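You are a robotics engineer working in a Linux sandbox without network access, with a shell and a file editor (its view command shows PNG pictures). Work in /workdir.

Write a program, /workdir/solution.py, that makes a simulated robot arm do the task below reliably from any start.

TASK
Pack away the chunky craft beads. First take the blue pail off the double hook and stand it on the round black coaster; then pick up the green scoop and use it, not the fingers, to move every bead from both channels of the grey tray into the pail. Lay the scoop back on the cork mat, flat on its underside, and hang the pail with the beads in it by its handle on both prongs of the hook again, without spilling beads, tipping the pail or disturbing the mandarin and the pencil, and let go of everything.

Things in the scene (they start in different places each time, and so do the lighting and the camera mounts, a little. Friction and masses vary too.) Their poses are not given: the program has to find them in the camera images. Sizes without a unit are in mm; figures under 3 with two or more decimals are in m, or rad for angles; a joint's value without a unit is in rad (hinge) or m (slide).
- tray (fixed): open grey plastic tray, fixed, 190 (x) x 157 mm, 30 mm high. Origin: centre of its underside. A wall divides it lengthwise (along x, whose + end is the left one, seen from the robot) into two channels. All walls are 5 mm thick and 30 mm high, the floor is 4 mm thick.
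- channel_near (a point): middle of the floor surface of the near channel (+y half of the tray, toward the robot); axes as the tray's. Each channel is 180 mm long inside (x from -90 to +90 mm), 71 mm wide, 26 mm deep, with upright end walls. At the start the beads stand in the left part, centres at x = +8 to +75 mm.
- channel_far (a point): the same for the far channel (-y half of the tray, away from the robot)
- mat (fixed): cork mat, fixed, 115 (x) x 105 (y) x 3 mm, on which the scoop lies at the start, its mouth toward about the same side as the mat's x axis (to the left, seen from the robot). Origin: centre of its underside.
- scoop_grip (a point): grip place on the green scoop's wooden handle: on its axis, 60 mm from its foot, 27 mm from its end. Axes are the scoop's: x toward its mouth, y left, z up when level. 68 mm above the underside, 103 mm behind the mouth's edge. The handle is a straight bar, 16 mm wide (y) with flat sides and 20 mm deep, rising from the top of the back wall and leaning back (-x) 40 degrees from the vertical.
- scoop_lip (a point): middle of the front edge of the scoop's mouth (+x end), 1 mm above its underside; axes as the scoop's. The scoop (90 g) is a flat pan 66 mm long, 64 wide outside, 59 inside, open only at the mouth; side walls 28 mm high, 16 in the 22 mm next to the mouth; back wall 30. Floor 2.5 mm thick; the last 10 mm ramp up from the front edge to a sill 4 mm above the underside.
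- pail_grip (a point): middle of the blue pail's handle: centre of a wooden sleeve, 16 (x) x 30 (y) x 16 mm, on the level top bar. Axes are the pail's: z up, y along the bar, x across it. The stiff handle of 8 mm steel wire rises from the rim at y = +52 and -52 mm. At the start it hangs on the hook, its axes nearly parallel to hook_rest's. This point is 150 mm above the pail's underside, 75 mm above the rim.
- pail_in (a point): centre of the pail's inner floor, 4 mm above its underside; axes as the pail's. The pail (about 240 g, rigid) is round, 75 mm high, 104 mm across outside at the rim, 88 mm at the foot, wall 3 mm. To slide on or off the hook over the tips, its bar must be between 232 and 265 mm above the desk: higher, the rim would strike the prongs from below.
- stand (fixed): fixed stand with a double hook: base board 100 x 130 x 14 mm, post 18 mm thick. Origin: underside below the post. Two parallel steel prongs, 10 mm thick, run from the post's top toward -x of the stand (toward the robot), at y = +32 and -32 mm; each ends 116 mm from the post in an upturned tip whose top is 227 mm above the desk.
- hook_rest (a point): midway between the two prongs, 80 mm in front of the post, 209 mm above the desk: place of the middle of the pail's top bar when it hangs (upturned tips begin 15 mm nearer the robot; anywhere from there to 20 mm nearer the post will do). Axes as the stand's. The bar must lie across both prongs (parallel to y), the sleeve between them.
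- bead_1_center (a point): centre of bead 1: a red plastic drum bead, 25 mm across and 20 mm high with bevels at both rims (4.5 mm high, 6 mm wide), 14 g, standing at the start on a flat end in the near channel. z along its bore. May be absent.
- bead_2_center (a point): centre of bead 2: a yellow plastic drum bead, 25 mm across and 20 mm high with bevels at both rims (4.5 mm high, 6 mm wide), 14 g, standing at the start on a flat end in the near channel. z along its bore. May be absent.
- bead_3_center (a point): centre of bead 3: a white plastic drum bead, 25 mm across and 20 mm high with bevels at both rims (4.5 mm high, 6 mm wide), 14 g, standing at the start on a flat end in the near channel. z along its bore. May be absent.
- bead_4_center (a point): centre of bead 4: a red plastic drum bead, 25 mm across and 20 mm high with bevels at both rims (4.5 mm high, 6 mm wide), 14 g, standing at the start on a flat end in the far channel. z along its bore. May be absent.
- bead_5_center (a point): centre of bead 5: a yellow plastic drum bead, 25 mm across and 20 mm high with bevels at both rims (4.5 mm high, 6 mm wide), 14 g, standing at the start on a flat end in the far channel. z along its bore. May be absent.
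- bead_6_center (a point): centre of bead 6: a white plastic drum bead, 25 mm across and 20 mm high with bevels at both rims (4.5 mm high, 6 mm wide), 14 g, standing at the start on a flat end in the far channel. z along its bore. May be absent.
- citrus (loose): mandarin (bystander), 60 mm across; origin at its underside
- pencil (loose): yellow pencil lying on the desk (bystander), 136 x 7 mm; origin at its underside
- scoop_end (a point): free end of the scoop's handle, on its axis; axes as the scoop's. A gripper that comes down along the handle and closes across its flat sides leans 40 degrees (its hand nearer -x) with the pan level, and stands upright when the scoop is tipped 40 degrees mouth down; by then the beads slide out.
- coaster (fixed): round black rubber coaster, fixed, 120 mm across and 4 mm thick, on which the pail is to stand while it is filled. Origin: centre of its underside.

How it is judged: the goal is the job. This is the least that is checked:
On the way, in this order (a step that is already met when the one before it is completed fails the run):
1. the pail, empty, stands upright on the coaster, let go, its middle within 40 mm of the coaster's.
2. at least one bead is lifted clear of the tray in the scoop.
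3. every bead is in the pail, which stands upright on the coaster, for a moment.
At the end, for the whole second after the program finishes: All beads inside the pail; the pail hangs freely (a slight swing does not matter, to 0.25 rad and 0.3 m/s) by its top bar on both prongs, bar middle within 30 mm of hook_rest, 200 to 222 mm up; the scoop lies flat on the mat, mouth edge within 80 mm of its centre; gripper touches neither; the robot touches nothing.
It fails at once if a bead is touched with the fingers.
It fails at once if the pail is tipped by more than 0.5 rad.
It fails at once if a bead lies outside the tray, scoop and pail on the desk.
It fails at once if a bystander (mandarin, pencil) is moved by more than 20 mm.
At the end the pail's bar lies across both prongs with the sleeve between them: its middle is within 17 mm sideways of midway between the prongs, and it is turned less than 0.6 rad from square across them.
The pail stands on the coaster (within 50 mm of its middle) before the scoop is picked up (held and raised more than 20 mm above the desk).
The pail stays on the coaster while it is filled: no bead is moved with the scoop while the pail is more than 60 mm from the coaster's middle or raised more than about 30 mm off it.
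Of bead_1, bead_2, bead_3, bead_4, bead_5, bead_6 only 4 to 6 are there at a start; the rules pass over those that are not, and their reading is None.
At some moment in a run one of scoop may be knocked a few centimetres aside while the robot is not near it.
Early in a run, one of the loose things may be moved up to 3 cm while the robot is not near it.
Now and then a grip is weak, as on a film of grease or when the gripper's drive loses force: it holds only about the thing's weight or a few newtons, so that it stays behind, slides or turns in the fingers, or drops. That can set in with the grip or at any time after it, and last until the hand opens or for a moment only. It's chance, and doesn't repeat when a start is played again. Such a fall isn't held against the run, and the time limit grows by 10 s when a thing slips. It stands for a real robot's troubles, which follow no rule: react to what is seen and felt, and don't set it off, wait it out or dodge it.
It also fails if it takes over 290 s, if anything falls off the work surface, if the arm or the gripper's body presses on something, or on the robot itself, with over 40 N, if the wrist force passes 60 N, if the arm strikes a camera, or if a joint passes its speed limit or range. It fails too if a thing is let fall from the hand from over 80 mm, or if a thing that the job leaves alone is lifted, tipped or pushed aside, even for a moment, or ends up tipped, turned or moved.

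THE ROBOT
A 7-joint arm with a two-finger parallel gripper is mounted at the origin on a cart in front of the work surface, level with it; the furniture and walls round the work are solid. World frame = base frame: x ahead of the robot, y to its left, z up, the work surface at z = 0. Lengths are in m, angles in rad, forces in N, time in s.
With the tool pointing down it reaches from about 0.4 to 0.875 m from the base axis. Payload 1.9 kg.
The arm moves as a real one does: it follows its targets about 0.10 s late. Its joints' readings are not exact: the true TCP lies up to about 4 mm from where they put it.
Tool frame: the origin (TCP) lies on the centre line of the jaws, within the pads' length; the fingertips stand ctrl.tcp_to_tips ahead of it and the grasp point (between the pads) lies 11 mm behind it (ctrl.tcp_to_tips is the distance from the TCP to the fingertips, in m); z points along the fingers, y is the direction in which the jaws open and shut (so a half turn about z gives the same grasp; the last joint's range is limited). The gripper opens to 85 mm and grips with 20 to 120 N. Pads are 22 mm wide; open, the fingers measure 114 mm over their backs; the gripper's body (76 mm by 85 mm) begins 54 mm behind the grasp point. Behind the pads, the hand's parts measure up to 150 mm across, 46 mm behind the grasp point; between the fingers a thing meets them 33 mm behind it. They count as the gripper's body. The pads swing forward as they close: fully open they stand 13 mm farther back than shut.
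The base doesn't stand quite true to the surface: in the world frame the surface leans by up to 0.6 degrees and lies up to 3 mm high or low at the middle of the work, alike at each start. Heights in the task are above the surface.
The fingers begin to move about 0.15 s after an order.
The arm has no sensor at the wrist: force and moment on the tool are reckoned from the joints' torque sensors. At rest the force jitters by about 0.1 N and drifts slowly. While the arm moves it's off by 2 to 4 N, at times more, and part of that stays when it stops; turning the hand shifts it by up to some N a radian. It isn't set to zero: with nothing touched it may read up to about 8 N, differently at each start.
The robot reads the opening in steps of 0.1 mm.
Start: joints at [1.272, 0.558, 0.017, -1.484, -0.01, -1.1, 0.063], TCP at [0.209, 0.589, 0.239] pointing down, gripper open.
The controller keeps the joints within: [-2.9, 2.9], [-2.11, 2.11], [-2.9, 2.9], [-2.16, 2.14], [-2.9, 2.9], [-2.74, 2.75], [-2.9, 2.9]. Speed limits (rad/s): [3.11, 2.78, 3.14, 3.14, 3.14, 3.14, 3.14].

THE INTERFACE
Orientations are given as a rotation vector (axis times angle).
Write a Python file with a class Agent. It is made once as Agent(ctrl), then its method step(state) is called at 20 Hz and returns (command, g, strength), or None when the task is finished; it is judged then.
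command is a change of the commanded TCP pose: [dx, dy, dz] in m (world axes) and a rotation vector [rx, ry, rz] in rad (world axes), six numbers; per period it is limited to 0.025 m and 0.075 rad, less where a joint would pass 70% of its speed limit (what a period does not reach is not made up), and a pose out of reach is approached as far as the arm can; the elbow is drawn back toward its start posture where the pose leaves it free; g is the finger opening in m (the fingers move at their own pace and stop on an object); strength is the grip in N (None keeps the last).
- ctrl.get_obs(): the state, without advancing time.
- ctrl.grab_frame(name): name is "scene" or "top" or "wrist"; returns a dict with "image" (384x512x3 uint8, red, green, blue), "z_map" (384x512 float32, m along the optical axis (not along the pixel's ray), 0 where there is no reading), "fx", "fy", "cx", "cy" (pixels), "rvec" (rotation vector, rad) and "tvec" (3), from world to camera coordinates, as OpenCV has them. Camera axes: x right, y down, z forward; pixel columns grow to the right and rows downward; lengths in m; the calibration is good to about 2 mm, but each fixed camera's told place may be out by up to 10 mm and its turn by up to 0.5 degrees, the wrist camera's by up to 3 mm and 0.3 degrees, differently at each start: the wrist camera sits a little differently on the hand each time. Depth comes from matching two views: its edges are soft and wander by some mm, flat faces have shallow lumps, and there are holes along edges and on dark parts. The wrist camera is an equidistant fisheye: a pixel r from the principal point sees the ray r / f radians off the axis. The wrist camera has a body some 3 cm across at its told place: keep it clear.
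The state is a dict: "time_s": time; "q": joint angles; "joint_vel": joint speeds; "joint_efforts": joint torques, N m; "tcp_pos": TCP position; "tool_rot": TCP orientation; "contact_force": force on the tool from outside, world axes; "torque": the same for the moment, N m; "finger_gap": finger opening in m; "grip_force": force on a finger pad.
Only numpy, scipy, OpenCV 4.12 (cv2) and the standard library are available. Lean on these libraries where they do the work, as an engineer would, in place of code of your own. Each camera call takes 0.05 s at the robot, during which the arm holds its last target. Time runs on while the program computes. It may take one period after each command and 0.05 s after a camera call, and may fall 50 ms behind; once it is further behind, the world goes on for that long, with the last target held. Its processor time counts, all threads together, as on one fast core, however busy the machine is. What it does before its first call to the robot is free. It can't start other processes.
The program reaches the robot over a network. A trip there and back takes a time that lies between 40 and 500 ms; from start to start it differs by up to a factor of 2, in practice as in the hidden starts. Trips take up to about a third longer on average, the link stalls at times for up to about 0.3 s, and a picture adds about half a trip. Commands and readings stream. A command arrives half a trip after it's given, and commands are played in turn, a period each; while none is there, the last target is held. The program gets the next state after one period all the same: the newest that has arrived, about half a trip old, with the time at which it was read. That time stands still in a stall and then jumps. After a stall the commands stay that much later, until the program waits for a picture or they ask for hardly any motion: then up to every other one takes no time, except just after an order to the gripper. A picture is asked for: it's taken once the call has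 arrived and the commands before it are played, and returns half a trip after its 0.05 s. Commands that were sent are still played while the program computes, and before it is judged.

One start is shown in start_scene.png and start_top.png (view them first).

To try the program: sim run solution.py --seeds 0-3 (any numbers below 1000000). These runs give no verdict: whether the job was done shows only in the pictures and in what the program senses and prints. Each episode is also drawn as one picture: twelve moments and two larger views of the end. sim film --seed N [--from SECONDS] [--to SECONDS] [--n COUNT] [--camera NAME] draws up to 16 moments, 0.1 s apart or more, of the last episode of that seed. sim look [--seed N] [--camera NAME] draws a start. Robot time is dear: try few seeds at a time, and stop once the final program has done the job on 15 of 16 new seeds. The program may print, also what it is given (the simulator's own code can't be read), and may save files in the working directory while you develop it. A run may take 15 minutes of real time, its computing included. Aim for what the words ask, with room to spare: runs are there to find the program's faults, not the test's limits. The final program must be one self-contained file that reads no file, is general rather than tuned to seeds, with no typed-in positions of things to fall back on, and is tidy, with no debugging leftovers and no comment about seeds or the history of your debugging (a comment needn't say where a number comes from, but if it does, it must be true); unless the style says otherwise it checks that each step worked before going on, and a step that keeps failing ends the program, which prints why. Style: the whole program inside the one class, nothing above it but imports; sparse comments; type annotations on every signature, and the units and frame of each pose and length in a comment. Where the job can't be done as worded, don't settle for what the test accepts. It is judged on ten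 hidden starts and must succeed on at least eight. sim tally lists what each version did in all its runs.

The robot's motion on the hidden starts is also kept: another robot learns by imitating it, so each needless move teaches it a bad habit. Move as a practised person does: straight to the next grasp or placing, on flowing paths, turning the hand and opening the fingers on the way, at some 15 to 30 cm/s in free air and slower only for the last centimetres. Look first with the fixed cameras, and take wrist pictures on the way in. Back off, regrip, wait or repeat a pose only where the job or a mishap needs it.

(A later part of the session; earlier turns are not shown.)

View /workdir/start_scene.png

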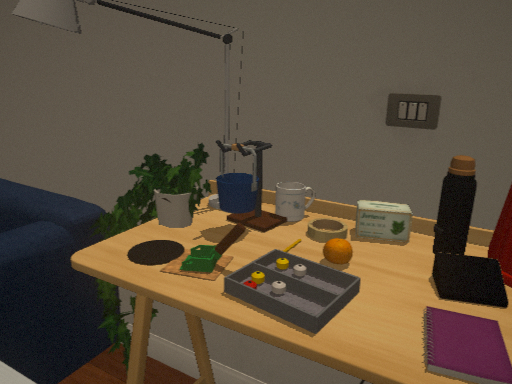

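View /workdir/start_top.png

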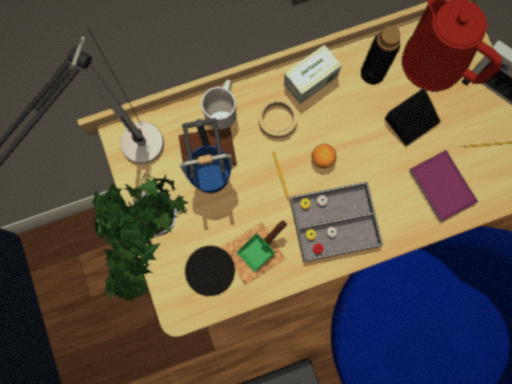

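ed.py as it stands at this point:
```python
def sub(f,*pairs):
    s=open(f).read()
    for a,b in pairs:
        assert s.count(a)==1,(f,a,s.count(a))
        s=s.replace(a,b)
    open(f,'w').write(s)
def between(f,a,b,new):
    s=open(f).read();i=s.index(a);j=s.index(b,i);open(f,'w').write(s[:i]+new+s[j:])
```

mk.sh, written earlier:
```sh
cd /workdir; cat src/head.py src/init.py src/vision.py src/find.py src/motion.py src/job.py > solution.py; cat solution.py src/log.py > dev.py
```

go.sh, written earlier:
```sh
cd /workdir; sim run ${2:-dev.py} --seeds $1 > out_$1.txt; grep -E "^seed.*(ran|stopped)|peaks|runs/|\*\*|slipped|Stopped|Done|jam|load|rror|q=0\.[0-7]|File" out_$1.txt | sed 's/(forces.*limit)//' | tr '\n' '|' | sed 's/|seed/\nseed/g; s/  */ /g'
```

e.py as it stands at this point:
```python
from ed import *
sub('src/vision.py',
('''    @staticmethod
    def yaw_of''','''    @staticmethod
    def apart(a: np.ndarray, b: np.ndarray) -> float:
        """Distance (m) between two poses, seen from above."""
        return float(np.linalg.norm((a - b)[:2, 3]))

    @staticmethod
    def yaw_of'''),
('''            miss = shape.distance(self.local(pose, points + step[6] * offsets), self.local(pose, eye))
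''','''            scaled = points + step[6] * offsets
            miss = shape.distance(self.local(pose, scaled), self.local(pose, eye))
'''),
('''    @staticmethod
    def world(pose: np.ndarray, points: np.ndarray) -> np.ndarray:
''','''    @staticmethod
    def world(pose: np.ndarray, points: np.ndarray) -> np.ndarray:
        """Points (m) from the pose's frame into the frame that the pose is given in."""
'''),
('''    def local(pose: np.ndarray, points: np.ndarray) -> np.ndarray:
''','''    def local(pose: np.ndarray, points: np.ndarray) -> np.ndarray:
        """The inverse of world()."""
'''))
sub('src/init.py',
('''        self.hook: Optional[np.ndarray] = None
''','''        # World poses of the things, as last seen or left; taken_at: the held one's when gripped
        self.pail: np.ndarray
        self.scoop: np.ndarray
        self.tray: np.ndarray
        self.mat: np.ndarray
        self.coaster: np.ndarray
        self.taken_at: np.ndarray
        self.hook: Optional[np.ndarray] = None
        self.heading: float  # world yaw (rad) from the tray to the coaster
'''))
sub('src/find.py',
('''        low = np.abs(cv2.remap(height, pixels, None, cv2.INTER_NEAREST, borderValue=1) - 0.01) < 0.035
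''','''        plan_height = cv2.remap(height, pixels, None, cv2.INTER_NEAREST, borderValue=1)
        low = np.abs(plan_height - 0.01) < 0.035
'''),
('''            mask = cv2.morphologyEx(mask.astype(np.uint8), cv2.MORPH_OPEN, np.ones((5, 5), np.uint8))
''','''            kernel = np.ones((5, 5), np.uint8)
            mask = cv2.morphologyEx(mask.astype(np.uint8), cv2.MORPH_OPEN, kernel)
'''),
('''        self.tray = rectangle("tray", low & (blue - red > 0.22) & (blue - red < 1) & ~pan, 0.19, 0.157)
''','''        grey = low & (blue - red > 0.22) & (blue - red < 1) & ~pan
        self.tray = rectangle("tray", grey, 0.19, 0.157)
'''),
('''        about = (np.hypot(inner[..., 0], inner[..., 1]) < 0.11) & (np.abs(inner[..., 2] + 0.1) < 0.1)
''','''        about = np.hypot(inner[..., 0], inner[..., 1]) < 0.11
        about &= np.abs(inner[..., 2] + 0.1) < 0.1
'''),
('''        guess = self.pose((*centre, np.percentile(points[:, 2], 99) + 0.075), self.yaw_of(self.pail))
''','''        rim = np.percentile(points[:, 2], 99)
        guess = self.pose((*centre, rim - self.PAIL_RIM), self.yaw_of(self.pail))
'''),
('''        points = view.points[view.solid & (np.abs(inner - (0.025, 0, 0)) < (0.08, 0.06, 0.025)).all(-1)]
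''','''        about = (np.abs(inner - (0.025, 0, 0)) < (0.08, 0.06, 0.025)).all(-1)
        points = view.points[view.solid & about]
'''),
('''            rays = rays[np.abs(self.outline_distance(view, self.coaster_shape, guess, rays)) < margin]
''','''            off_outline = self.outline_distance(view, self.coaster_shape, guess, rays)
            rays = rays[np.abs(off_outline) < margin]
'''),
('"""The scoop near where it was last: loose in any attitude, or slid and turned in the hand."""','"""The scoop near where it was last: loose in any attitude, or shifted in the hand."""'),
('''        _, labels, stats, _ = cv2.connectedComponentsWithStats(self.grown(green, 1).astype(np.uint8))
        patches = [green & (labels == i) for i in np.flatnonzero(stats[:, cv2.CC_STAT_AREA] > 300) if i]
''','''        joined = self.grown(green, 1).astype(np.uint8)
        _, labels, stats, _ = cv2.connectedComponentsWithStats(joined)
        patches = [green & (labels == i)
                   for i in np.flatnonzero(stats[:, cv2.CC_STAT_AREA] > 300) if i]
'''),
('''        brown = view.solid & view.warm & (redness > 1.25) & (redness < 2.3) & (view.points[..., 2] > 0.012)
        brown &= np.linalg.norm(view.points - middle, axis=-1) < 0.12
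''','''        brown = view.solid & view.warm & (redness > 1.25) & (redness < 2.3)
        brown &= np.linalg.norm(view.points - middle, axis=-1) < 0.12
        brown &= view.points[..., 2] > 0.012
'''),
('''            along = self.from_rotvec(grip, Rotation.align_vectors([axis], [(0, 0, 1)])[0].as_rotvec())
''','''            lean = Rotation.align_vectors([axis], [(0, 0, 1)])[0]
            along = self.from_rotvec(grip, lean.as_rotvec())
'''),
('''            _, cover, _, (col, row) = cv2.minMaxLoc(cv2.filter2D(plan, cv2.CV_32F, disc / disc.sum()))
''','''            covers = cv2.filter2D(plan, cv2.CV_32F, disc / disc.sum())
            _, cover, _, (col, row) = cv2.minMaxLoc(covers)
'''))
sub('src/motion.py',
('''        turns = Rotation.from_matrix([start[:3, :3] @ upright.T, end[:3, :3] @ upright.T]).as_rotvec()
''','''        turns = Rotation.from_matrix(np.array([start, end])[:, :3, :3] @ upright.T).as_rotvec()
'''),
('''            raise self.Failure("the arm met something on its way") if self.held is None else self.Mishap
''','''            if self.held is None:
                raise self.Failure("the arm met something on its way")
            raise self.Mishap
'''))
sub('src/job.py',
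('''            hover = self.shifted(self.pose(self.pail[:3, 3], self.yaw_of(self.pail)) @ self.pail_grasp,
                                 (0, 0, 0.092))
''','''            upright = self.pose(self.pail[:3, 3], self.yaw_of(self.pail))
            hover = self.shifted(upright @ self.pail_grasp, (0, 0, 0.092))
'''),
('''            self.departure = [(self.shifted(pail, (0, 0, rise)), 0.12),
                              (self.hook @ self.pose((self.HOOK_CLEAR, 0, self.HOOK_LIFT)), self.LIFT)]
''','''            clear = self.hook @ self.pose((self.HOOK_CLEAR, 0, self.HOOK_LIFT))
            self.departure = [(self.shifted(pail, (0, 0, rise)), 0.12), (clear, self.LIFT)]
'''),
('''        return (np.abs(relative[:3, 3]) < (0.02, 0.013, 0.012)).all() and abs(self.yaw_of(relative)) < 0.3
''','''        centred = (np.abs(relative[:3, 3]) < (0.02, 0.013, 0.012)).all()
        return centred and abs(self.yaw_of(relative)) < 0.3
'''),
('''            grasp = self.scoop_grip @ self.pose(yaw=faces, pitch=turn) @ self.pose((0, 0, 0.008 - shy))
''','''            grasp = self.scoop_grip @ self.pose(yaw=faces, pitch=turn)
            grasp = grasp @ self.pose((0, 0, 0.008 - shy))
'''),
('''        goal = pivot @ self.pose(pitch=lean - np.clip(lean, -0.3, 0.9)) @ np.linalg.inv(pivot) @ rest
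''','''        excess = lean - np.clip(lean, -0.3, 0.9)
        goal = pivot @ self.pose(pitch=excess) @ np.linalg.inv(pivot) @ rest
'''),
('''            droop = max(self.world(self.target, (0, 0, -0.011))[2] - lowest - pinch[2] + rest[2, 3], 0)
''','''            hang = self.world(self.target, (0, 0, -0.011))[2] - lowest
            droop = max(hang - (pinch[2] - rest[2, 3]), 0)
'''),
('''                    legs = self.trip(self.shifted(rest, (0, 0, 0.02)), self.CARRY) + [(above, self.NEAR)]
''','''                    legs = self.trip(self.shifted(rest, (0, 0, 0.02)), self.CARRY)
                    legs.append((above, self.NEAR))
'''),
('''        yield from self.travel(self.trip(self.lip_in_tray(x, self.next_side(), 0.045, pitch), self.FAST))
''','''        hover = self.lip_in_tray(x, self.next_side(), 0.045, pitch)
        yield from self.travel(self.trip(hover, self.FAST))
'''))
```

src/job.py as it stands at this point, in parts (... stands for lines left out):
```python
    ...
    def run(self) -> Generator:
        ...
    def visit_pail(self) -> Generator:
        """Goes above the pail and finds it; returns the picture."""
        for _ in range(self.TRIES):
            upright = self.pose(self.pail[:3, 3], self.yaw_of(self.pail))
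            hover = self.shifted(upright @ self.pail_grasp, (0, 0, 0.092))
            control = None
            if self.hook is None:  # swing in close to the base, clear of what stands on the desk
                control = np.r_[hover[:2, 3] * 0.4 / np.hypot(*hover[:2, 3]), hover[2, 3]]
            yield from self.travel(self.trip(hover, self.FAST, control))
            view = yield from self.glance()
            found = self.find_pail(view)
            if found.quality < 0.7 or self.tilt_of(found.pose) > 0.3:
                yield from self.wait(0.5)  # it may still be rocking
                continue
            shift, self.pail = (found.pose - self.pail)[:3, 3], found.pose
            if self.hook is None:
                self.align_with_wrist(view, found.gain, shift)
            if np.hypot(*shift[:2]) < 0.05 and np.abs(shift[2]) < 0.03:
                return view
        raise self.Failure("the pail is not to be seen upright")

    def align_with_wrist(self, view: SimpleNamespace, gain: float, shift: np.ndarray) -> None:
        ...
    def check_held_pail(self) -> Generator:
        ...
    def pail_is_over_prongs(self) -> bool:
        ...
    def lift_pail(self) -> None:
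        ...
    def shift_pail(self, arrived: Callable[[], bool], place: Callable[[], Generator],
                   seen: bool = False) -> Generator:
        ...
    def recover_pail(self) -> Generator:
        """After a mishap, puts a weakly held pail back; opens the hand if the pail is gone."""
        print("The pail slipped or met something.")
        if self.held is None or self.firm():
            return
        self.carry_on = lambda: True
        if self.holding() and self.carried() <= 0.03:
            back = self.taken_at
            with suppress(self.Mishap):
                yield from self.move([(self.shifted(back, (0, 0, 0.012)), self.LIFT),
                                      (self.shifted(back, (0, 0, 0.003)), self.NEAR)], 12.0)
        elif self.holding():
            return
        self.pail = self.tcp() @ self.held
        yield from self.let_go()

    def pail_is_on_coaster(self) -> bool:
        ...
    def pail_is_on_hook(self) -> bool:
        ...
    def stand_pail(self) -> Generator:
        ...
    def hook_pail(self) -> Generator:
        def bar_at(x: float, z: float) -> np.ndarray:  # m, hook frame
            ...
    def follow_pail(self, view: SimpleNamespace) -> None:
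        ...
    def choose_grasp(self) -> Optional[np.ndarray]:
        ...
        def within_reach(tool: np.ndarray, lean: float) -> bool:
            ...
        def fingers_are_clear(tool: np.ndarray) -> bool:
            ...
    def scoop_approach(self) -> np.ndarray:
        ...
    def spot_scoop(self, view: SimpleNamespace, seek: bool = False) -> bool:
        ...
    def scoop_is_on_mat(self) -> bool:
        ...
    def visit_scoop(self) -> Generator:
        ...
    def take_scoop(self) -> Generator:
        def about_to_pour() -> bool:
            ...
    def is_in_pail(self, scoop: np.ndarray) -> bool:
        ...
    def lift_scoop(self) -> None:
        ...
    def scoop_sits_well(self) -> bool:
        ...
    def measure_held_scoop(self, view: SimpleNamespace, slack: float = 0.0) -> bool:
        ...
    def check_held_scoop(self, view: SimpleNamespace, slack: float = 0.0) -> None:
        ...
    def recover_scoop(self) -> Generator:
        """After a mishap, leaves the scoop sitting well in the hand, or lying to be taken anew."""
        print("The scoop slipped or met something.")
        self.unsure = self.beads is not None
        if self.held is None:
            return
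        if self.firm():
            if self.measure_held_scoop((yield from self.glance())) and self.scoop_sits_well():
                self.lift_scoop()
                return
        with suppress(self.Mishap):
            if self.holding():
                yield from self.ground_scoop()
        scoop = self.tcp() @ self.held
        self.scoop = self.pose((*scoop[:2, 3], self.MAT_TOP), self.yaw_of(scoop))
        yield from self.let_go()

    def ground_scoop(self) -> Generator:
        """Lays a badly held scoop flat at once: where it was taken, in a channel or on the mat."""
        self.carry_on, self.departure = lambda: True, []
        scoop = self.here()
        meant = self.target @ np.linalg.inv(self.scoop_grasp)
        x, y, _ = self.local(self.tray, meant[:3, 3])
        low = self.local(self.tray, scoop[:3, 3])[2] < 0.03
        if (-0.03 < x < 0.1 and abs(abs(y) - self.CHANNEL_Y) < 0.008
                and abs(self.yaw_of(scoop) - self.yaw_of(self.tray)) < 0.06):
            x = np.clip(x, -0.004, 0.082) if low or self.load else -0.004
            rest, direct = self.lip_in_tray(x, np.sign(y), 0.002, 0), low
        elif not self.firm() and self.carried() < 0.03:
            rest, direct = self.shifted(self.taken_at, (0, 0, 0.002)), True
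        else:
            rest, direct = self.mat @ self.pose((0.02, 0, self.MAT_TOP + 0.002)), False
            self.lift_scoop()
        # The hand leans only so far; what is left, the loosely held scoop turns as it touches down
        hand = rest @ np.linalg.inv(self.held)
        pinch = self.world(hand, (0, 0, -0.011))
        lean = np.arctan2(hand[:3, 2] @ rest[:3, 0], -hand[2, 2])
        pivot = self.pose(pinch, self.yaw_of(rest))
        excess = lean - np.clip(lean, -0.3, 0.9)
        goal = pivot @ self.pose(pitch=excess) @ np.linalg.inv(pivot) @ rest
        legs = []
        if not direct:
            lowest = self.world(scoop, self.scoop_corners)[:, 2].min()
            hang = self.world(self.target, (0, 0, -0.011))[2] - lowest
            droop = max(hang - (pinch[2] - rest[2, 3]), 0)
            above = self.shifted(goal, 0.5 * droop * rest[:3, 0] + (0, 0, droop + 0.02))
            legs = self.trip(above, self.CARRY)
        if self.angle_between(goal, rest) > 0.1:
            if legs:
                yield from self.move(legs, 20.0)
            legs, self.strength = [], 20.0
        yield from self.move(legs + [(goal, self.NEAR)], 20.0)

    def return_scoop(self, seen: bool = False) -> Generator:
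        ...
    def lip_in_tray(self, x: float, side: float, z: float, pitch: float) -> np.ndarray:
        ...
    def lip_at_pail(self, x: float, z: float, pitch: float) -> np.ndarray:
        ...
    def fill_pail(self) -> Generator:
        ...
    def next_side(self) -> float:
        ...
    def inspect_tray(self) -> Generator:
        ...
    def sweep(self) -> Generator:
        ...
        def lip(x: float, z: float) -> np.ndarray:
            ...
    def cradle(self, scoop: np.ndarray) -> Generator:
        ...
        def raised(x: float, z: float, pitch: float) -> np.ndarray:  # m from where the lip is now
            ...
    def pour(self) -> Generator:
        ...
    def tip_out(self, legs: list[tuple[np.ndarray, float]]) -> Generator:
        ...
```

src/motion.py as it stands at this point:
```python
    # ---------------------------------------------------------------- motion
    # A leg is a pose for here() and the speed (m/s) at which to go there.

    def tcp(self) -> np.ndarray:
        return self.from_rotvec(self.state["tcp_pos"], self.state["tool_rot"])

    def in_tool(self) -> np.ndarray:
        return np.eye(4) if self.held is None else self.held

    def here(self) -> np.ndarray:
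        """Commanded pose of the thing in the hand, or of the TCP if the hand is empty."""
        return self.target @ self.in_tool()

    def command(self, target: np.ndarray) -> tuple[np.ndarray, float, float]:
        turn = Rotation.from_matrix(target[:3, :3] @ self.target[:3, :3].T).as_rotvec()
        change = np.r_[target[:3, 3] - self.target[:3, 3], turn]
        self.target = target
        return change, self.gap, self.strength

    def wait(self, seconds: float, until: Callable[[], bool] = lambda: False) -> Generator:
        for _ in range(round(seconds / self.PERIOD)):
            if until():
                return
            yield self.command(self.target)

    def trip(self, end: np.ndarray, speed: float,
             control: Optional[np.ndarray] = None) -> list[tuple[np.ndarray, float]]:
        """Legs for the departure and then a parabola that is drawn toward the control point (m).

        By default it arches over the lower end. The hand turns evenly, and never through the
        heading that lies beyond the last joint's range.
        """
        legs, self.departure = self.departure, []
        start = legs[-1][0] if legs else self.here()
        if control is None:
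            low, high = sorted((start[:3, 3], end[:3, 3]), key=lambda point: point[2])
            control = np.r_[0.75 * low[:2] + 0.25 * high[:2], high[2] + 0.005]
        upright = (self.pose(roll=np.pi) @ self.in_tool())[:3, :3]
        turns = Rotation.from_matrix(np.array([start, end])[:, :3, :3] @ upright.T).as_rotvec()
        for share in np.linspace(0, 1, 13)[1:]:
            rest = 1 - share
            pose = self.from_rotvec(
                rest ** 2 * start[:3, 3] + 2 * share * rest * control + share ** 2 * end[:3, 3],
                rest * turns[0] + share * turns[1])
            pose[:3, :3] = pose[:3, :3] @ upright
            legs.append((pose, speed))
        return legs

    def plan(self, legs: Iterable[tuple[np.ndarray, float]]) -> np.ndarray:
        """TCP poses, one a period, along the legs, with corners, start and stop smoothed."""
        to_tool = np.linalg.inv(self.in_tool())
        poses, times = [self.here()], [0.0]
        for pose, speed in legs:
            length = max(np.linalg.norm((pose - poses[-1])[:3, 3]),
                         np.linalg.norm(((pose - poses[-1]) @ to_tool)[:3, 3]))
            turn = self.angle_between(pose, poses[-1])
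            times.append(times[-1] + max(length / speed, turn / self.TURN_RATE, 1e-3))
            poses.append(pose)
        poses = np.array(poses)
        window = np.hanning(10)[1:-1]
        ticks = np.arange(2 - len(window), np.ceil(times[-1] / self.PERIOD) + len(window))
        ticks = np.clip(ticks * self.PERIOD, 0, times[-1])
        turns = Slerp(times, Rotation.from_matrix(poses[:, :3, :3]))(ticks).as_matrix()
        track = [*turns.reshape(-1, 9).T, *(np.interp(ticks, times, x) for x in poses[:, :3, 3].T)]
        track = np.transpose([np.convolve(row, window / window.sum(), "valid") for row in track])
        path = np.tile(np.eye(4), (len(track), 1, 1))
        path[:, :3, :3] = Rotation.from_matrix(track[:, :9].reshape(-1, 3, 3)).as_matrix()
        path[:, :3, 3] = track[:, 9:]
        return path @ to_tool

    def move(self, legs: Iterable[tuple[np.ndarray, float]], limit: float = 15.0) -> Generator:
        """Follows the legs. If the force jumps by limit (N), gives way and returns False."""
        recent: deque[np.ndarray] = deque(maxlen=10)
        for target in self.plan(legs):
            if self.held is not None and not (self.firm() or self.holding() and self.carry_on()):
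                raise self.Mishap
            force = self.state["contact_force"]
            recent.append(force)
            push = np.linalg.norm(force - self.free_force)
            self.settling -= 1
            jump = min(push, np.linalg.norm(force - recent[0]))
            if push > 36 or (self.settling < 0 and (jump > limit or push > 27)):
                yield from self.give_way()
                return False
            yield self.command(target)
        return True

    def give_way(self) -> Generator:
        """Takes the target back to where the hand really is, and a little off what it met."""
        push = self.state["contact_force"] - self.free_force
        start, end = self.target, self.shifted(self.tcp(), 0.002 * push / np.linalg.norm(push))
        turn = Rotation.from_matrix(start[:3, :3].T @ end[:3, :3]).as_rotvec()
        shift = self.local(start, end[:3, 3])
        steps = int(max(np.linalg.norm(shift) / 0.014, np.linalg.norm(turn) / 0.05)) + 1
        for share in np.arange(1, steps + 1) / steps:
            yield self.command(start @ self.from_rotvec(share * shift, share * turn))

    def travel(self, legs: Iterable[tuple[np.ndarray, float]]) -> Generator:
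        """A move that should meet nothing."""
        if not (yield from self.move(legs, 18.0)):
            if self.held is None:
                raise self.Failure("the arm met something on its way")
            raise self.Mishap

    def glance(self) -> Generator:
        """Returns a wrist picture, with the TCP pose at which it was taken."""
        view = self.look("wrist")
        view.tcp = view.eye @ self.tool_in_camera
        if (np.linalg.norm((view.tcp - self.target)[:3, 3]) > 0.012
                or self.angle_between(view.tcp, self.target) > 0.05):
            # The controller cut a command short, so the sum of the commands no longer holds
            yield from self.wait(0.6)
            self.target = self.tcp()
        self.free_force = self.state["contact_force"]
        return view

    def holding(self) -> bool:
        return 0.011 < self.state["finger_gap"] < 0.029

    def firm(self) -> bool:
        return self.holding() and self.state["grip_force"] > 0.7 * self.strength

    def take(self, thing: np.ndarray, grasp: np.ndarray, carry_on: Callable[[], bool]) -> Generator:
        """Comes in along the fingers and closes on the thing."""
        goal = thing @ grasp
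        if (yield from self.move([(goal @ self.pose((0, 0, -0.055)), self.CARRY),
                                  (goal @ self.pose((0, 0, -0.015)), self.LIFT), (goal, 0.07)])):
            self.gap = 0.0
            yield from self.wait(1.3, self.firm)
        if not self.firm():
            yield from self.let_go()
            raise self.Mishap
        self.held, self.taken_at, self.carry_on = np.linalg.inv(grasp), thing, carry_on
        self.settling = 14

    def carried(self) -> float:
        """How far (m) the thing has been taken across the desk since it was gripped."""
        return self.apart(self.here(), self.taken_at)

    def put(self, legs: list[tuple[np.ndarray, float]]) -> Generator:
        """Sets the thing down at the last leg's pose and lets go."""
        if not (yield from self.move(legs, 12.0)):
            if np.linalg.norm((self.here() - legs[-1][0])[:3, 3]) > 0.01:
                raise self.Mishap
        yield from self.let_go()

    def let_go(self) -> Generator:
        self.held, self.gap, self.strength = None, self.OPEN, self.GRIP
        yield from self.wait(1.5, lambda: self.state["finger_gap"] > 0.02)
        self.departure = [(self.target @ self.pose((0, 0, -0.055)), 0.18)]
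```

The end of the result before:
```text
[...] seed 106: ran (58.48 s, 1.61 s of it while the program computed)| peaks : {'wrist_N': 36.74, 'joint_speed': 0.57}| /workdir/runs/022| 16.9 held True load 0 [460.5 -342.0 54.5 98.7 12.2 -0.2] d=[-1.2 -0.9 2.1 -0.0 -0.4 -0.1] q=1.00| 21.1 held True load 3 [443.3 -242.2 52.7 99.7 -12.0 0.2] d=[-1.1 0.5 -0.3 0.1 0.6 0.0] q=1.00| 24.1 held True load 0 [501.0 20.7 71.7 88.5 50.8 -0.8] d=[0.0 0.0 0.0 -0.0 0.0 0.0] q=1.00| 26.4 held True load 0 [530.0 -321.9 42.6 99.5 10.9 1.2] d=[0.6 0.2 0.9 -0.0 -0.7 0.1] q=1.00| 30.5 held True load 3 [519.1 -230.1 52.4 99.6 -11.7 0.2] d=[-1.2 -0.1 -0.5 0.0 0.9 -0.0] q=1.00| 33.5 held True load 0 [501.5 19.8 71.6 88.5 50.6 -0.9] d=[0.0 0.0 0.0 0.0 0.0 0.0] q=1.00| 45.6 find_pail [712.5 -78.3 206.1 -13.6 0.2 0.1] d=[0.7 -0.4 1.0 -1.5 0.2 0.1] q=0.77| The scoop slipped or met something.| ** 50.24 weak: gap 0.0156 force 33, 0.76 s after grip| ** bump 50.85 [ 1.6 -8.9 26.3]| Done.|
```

```bash
cd /workdir && cat out_106.txt; ls -t pics | head -4
```

```bash
cd /workdir && python3 pl.py 022 47 58.5; cat pl.py
```

```text
seed 106: ran (58.48 s, 1.61 s of it while the program computed)
  peaks (forces smoothed over 0.04 s; joint_speed as a share of its limit): {'wrist_N': 36.74, 'joint_speed': 0.57}
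  printed:
    /workdir/runs/022
    4.5 find_pail [710.4 -75.1 202.2 -11.5 -0.0 -0.0] d=[-0.1 8.8 -6.8 -11.5 -0.0 -0.0] q=0.86
    4.5 find_hook [711.9 -77.7 205.1 -12.1 0.0 0.0] d=[2.0 -2.3 2.9 -0.6 0.0 0.0] q=1.00
    4.5 find_coaster [496.8 26.5 -4.3 0.0 0.0 0.0] d=[-3.2 6.5 -4.3 0.0 0.0 0.0] q=1.00
    9.1 find_scoop [491.6 -81.4 0.3 93.0 -0.3 0.5] d=[-1.8 -0.8 -2.7 -0.3 -0.3 0.5] q=0.91
    13.2 find_scoop [493.4 -75.3 0.6 92.7 -0.3 0.7] d=[6.0 -2.1 0.3 -0.4 -0.1 0.1] q=1.00
    16.9 find_tray [495.8 -320.6 -2.2 99.5 -0.5 0.3] d=[2.7 -4.3 -2.2 0.6 -0.5 0.3] q=0.99
    16.9 held True load 0 [460.5 -342.0 54.5 98.7 12.2 -0.2] d=[-1.2 -0.9 2.1 -0.0 -0.4 -0.1] q=1.00
    beads 6 [[0.013, 0.024], [0.011, -0.054], [0.055, 0.02], [0.052, 0.057], [0.066, -0.053], [0.057, -0.018]]
    21.1 held True load 3 [443.3 -242.2 52.7 99.7 -12.0 0.2] d=[-1.1 0.5 -0.3 0.1 0.6 0.0] q=1.00
    24.1 held True load 0 [501.0 20.7 71.7 88.5 50.8 -0.8] d=[0.0 0.0 0.0 -0.0 0.0 0.0] q=1.00
    26.4 find_tray [495.6 -321.2 -1.5 99.4 -0.5 0.4] d=[-0.6 0.3 0.7 -0.1 -0.0 0.0] q=0.99
    26.4 held True load 0 [530.0 -321.9 42.6 99.5 10.9 1.2] d=[0.6 0.2 0.9 -0.0 -0.7 0.1] q=1.00
    beads 3 [[0.066, -0.054], [0.056, -0.018], [0.012, -0.054]]
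    30.5 held True load 3 [519.1 -230.1 52.4 99.6 -11.7 0.2] d=[-1.2 -0.1 -0.5 0.0 0.9 -0.0] q=1.00
    33.5 held True load 0 [501.5 19.8 71.6 88.5 50.6 -0.9] d=[0.0 0.0 0.0 0.0 0.0 0.0] q=1.00
    38.5 find_pail [496.5 26.1 155.2 -89.5 0.4 -0.8] d=[0.5 -0.3 3.5 1.3 0.4 -0.8] q=0.95
    38.5 find_scoop [488.3 -72.4 2.6 85.9 0.1 0.8] d=[-1.9 0.4 -0.3 -0.7 0.1 0.8] q=0.89
    45.6 find_pail [712.5 -78.3 206.1 -13.6 0.2 0.1] d=[0.7 -0.4 1.0 -1.5 0.2 0.1] q=0.77
    45.6 find_scoop [478.8 -110.9 13.4 87.3 -11.6 -3.5] d=[-39.2 6.8 10.7 1.6 -11.7 -4.3] q=0.91
    47.9 find_scoop [480.8 -105.6 14.3 86.7 -12.8 0.7] d=[5.4 -1.7 -0.4 -0.7 -1.1 4.1] q=0.97
    The scoop slipped or met something.
    ** 50.24 weak: gap 0.0156 force 33, 0.76 s after grip
    ** bump 50.85 [ 1.6 -8.9 26.3]
    52.4 find_scoop [475.3 -105.9 14.0 86.8 -12.6 0.5] d=[-2.0 -0.1 11.0 -0.3 -12.6 0.5] q=1.00
    57.0 find_scoop [488.5 -70.3 3.1 86.5 -0.3 0.7] d=[0.3 0.3 -2.6 -0.1 -0.3 0.7] q=1.00
    Done.
seed 106 drawn, picture: /workdir/pics/film_56_106.png
1 run
film_56_106.png
film_55_14.png
part_5_15.png
part_4_14.png
```

```text
from off import *
import sys
L=states(sys.argv[1]);t0,t1=(float(sys.argv[2]),float(sys.argv[3])) if len(sys.argv)>2 else (0,999)
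L=[l for l in L if t0<=l[0]['time_s']<=t1];t=[l[0]['time_s'] for l in L];A=agent()
def lip(l,T): 
    return A.local(l[4],(T@(l[2] if l[2] is not None else np.eye(4)))[:3,3])*1e3
tc=lambda l:A.from_rotvec(l[0]['tcp_pos'],l[0]['tool_rot'])
S=[('F',[l[0]['contact_force'] for l in L]),('M',[l[0]['torque'] for l in L]),('gap mm, gripF/3',[[l[0]['finger_gap']*1e3,l[0]['grip_force']/3] for l in L])]
if len(sys.argv)>4:
    a=np.array([lip(l,tc(l)) for l in L]);b=np.array([lip(l,l[1]) for l in L])
    S+=[('x',np.c_[a[:,0],b[:,0]]),('|y|',np.clip(abs(np.c_[a[:,1],b[:,1]]),32,44)),('z',np.clip(np.c_[a[:,2],b[:,2]],-2,12))]
else: S+=[('pos',[l[0]['tcp_pos'] for l in L]),('z',[[l[0]['tcp_pos'][2],l[1][2,3]] for l in L])]
plot(S,t,'a.png',h=140)
```

View /workdir/pics/film_56_106.png

View /workdir/a.png

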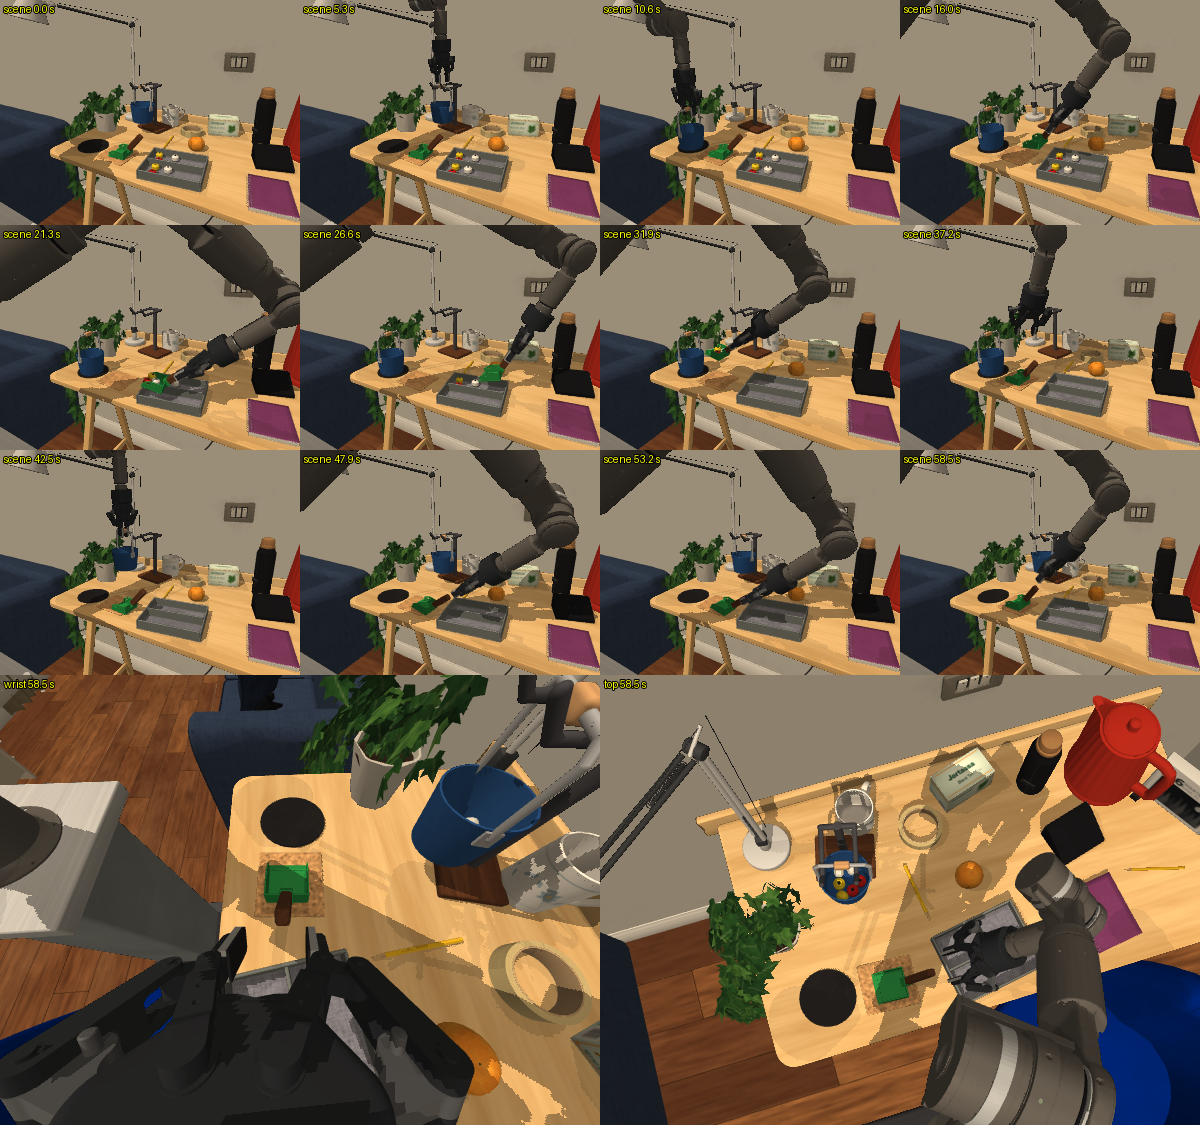

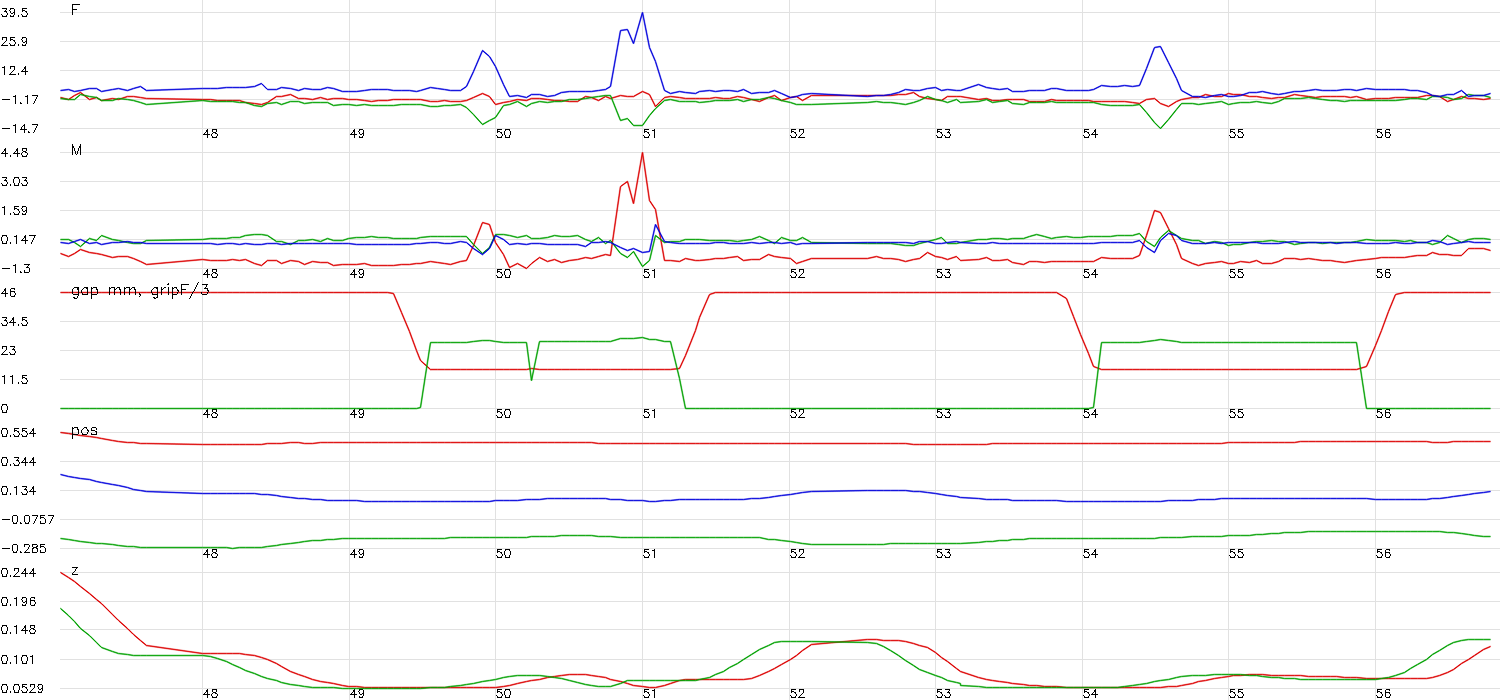

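```bash
cd /workdir && grep -h "find_pail\| pail " out_*.txt | grep -o "q=[0-9.]*" | sort | uniq -c | tr '\n' ' '; cat off.py | head -60; ls runs/022
```

```text
      1 q=0.77       1 q=0.80       2 q=0.81       6 q=0.82       4 q=0.83       4 q=0.84       4 q=0.85       8 q=0.86       6 q=0.87       4 q=0.88       1 q=0.89       6 q=0.90       3 q=0.91       1 q=0.92       1 q=0.93       2 q=0.94       4 q=0.95       3 q=0.96       6 q=0.97       6 q=0.98      13 q=0.99      18 q=1.00 from u import *
import time,importlib,solution
class C:
    f=load('data/start0.pkl')['wrist']
    def grab_frame(s,n): return s.f
    def get_obs(s): return dict(tcp_pos=np.zeros(3),tool_rot=np.zeros(3),time_s=0,contact_force=np.zeros(3))
def agent(): return solution.Agent(C())
def show(T): return np.r_[T[:3,3]*1e3,np.degrees(Ro.from_matrix(T[:3,:3]).as_euler('ZYX'))].round(1)
def replay(run,i):
    cam,f,keep,st=load(f'runs/{run}/{i:02d}.pkl');A=agent();A.__dict__.update({k:v for k,v in keep.items() if k not in('scoop_grip',)});A.ctrl.f=f;v=A.look(cam);A.state=st;return A,v
def states(run):
    L=[];f=open(f'runs/{run}/log.pkl','rb')
    try:
        while 1:L.append(pickle.load(f))
    except EOFError: return L
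def draw(A,v,parts,T,k=4,half=300):
    im=cv2.resize(v.frame['image'][...,::-1],None,fx=k,fy=k,interpolation=cv2.INTER_CUBIC);f=v.frame;al=[]
    def pr(P):
        c=A.local(v.eye,A.world(T,P));r=np.hypot(c[:,0],c[:,1]);th=np.arctan2(r,c[:,2]) if f['fx']<350 else r/c[:,2];return (np.c_[c[:,0]/r*th*f['fx']+f['cx'],c[:,1]/r*th*f['fy']+f['cy']]+.5)*k-.5
    for p in parts:
        c=A.local(v.eye,A.world(T,p));h=p[cv2.convexHull((c[:,:2]/c[:,2:]).astype('f4'),returnPoints=False)[:,0]]
        for a,b in zip(h,np.roll(h,1,0)):
            q=pr(np.linspace(a,b,8));al.append(q);cv2.polylines(im,[q.round().astype('i4')],False,(255,0,255),1)
    c=np.clip(np.vstack(al).mean(0).astype(int),0,[512*k-1,384*k-1]);im=cv2.copyMakeBorder(im,half,half,half,half,0)
    return im[c[1]:c[1]+2*half,c[0]:c[0]+2*half]
def sheet(ims,n,name):
    ims=list(ims)+[ims[0]*0]*(-len(ims)%n);cv2.imwrite(name,np.vstack([np.hstack(ims[i:i+n]) for i in range(0,len(ims),n)]))
00.pkl
01.pkl
02.pkl
03.pkl
04.pkl
05.pkl
06.pkl
07.pkl
08.pkl
09.pkl
10.pkl
11.pkl
12.pkl
13.pkl
14.pkl
15.pkl
16.pkl
log.pkl
```

```bash
cd /workdir && cat > e.py <<'EOF'
from ed import *
sub('src/job.py',
('found.quality < 0.7 or self.tilt_of','found.quality < 0.6 or self.tilt_of'),
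('''        if self.held is None or self.firm():
            return
        self.carry_on = lambda: True
''','''        if self.held is None or (yield from self.grip_is_firm()):
            return
        self.carry_on = lambda: True
'''),
('''            return
        if self.firm():
            if self.measure''','''            return
        if (yield from self.grip_is_firm()):
            if self.measure'''),
('self.shifted(self.taken_at, (0, 0, 0.002)), True','self.shifted(self.taken_at, (0, 0, 0.004)), True'))
sub('src/motion.py',
('''    def take(self''','''    def grip_is_firm(self) -> Generator:
        """Like firm(), but does not go by a single low reading."""
        yield from self.wait(2 * self.PERIOD, self.firm)
        return self.firm()

    def take(self'''))
EOF
python3 e.py; sh mk.sh; sh go.sh 110-111; echo; sh go.sh 123; echo; sh go.sh 120
```

```text
seed 110: ran (55.96 s, 1.43 s of it while the program computed)| peaks : {'wrist_N': 34.15, 'joint_speed': 0.6}| /workdir/runs/024| 17.0 held True load 0 [468.0 -323.4 51.5 86.0 12.5 -0.2] d=[-0.4 -0.1 -0.7 0.0 0.1 -0.0] q=1.00| 21.1 held True load 1 [471.8 -221.9 52.9 86.4 -12.1 0.2] d=[-0.8 -0.1 -0.3 0.0 0.5 0.0] q=1.00| 24.0 held True load 0 [519.6 18.8 75.5 87.3 50.8 -0.6] d=[-0.0 0.0 -0.0 0.0 0.0 -0.0] q=1.00| 26.4 held True load 0 [538.2 -325.2 43.7 86.2 11.2 1.0] d=[0.9 0.3 0.7 0.0 -0.8 0.0] q=1.00| 30.6 held True load 3 [548.6 -226.8 52.7 86.5 -11.5 0.0] d=[-1.4 0.1 -0.9 0.1 1.2 0.0] q=1.00| 33.6 held True load 0 [521.2 15.1 75.3 86.9 50.7 -0.6] d=[0.0 0.0 0.0 0.0 0.0 -0.0] q=1.00| Done.
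seed 111: ran (55.58 s, 1.4 s of it while the program computed)| peaks : {'wrist_N': 16.13, 'joint_speed': 0.58}| /workdir/runs/023| 17.7 held True load 0 [460.9 -330.0 52.7 94.8 12.3 -0.1] d=[-0.6 -0.3 0.0 0.0 -0.2 0.0] q=1.00| 21.9 held True load 2 [451.3 -231.7 51.8 96.5 -11.4 0.1] d=[-1.6 -0.0 -0.7 0.0 1.1 0.0] q=1.00| 25.0 held True load 0 [508.8 13.0 72.5 87.5 50.5 -0.9] d=[0.0 0.0 0.0 0.0 0.0 0.0] q=1.00| 27.3 held True load 0 [531.9 -316.0 41.4 96.3 10.5 1.3] d=[0.9 0.1 1.7 0.0 -1.1 -0.0] q=1.00| 31.5 held True load 3 [527.2 -224.2 52.0 96.2 -11.7 0.1] d=[-1.0 -0.0 -0.7 0.0 0.9 -0.0] q=1.00| 34.6 held True load 0 [509.8 10.8 72.3 87.4 50.6 -0.8] d=[0.0 -0.0 0.0 0.0 0.0 0.0] q=1.00| 39.6 find_scoop [559.0 96.7 152.8 -163.9 -24.8 -19.7] d=[165.6 -50.4 149.1 113.0 -24.8 -19.7] q=0.29| Done.|
seed 123: ran (60.18 s, 1.58 s of it while the program computed)| peaks : {'wrist_N': 14.74, 'joint_speed': 0.48}| /workdir/runs/025| 18.2 held True load 0 [457.8 -335.7 49.4 84.6 12.4 -0.1] d=[-1.1 0.3 0.0 -0.0 -0.2 0.0] q=1.00| 22.4 held True load 3 [465.3 -229.9 52.6 85.3 -11.2 0.0] d=[-1.9 -0.1 -0.9 -0.0 1.5 0.0] q=1.00| 25.5 held True load 0 [534.6 19.8 71.6 83.3 50.7 0.3] d=[-0.0 0.0 0.0 0.0 0.0 -0.0] q=1.00| 28.0 held True load 0 [528.9 -335.8 45.5 84.7 10.8 0.8] d=[1.4 0.2 1.3 -0.0 -1.4 0.0] q=1.00| 32.2 held True load 2 [541.0 -236.2 53.0 85.2 -11.9 0.1] d=[-1.0 0.0 -0.5 -0.0 0.8 0.0] q=1.00| 35.3 held True load 0 [537.0 14.5 70.8 82.9 51.0 0.4] d=[0.0 -0.0 0.0 0.0 0.0 0.0] q=1.00| Done.|
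seed 120: ran (49.04 s, 1.24 s of it while the program computed)| peaks : {'wrist_N': 17.87, 'joint_speed': 0.48}| /workdir/runs/026| 17.7 held True load 0 [454.8 -336.2 50.5 91.6 12.5 -0.0] d=[-1.3 0.8 0.3 -0.1 -0.1 0.1] q=1.00| 21.9 held True load 2 [452.5 -232.8 52.8 92.3 -12.1 0.2] d=[-0.8 -0.0 -0.3 -0.1 0.5 0.1] q=1.00| 24.9 held True load 0 [523.6 7.9 69.5 84.2 50.5 0.1] d=[0.0 0.0 -0.0 0.0 0.0 0.0] q=1.00| 27.2 held True load 0 [530.6 -328.7 43.1 92.1 11.5 0.9] d=[0.7 0.6 0.2 0.0 -0.6 0.0] q=1.00| 31.4 held True load 2 [528.8 -229.7 52.2 92.5 -11.7 0.2] d=[-1.1 -0.0 -0.7 0.0 0.9 0.1] q=1.00| 34.5 held True load 0 [523.1 3.5 68.3 84.1 50.9 0.3] d=[0.0 0.0 0.0 0.0 0.0 -0.0] q=1.00| Done.|
```

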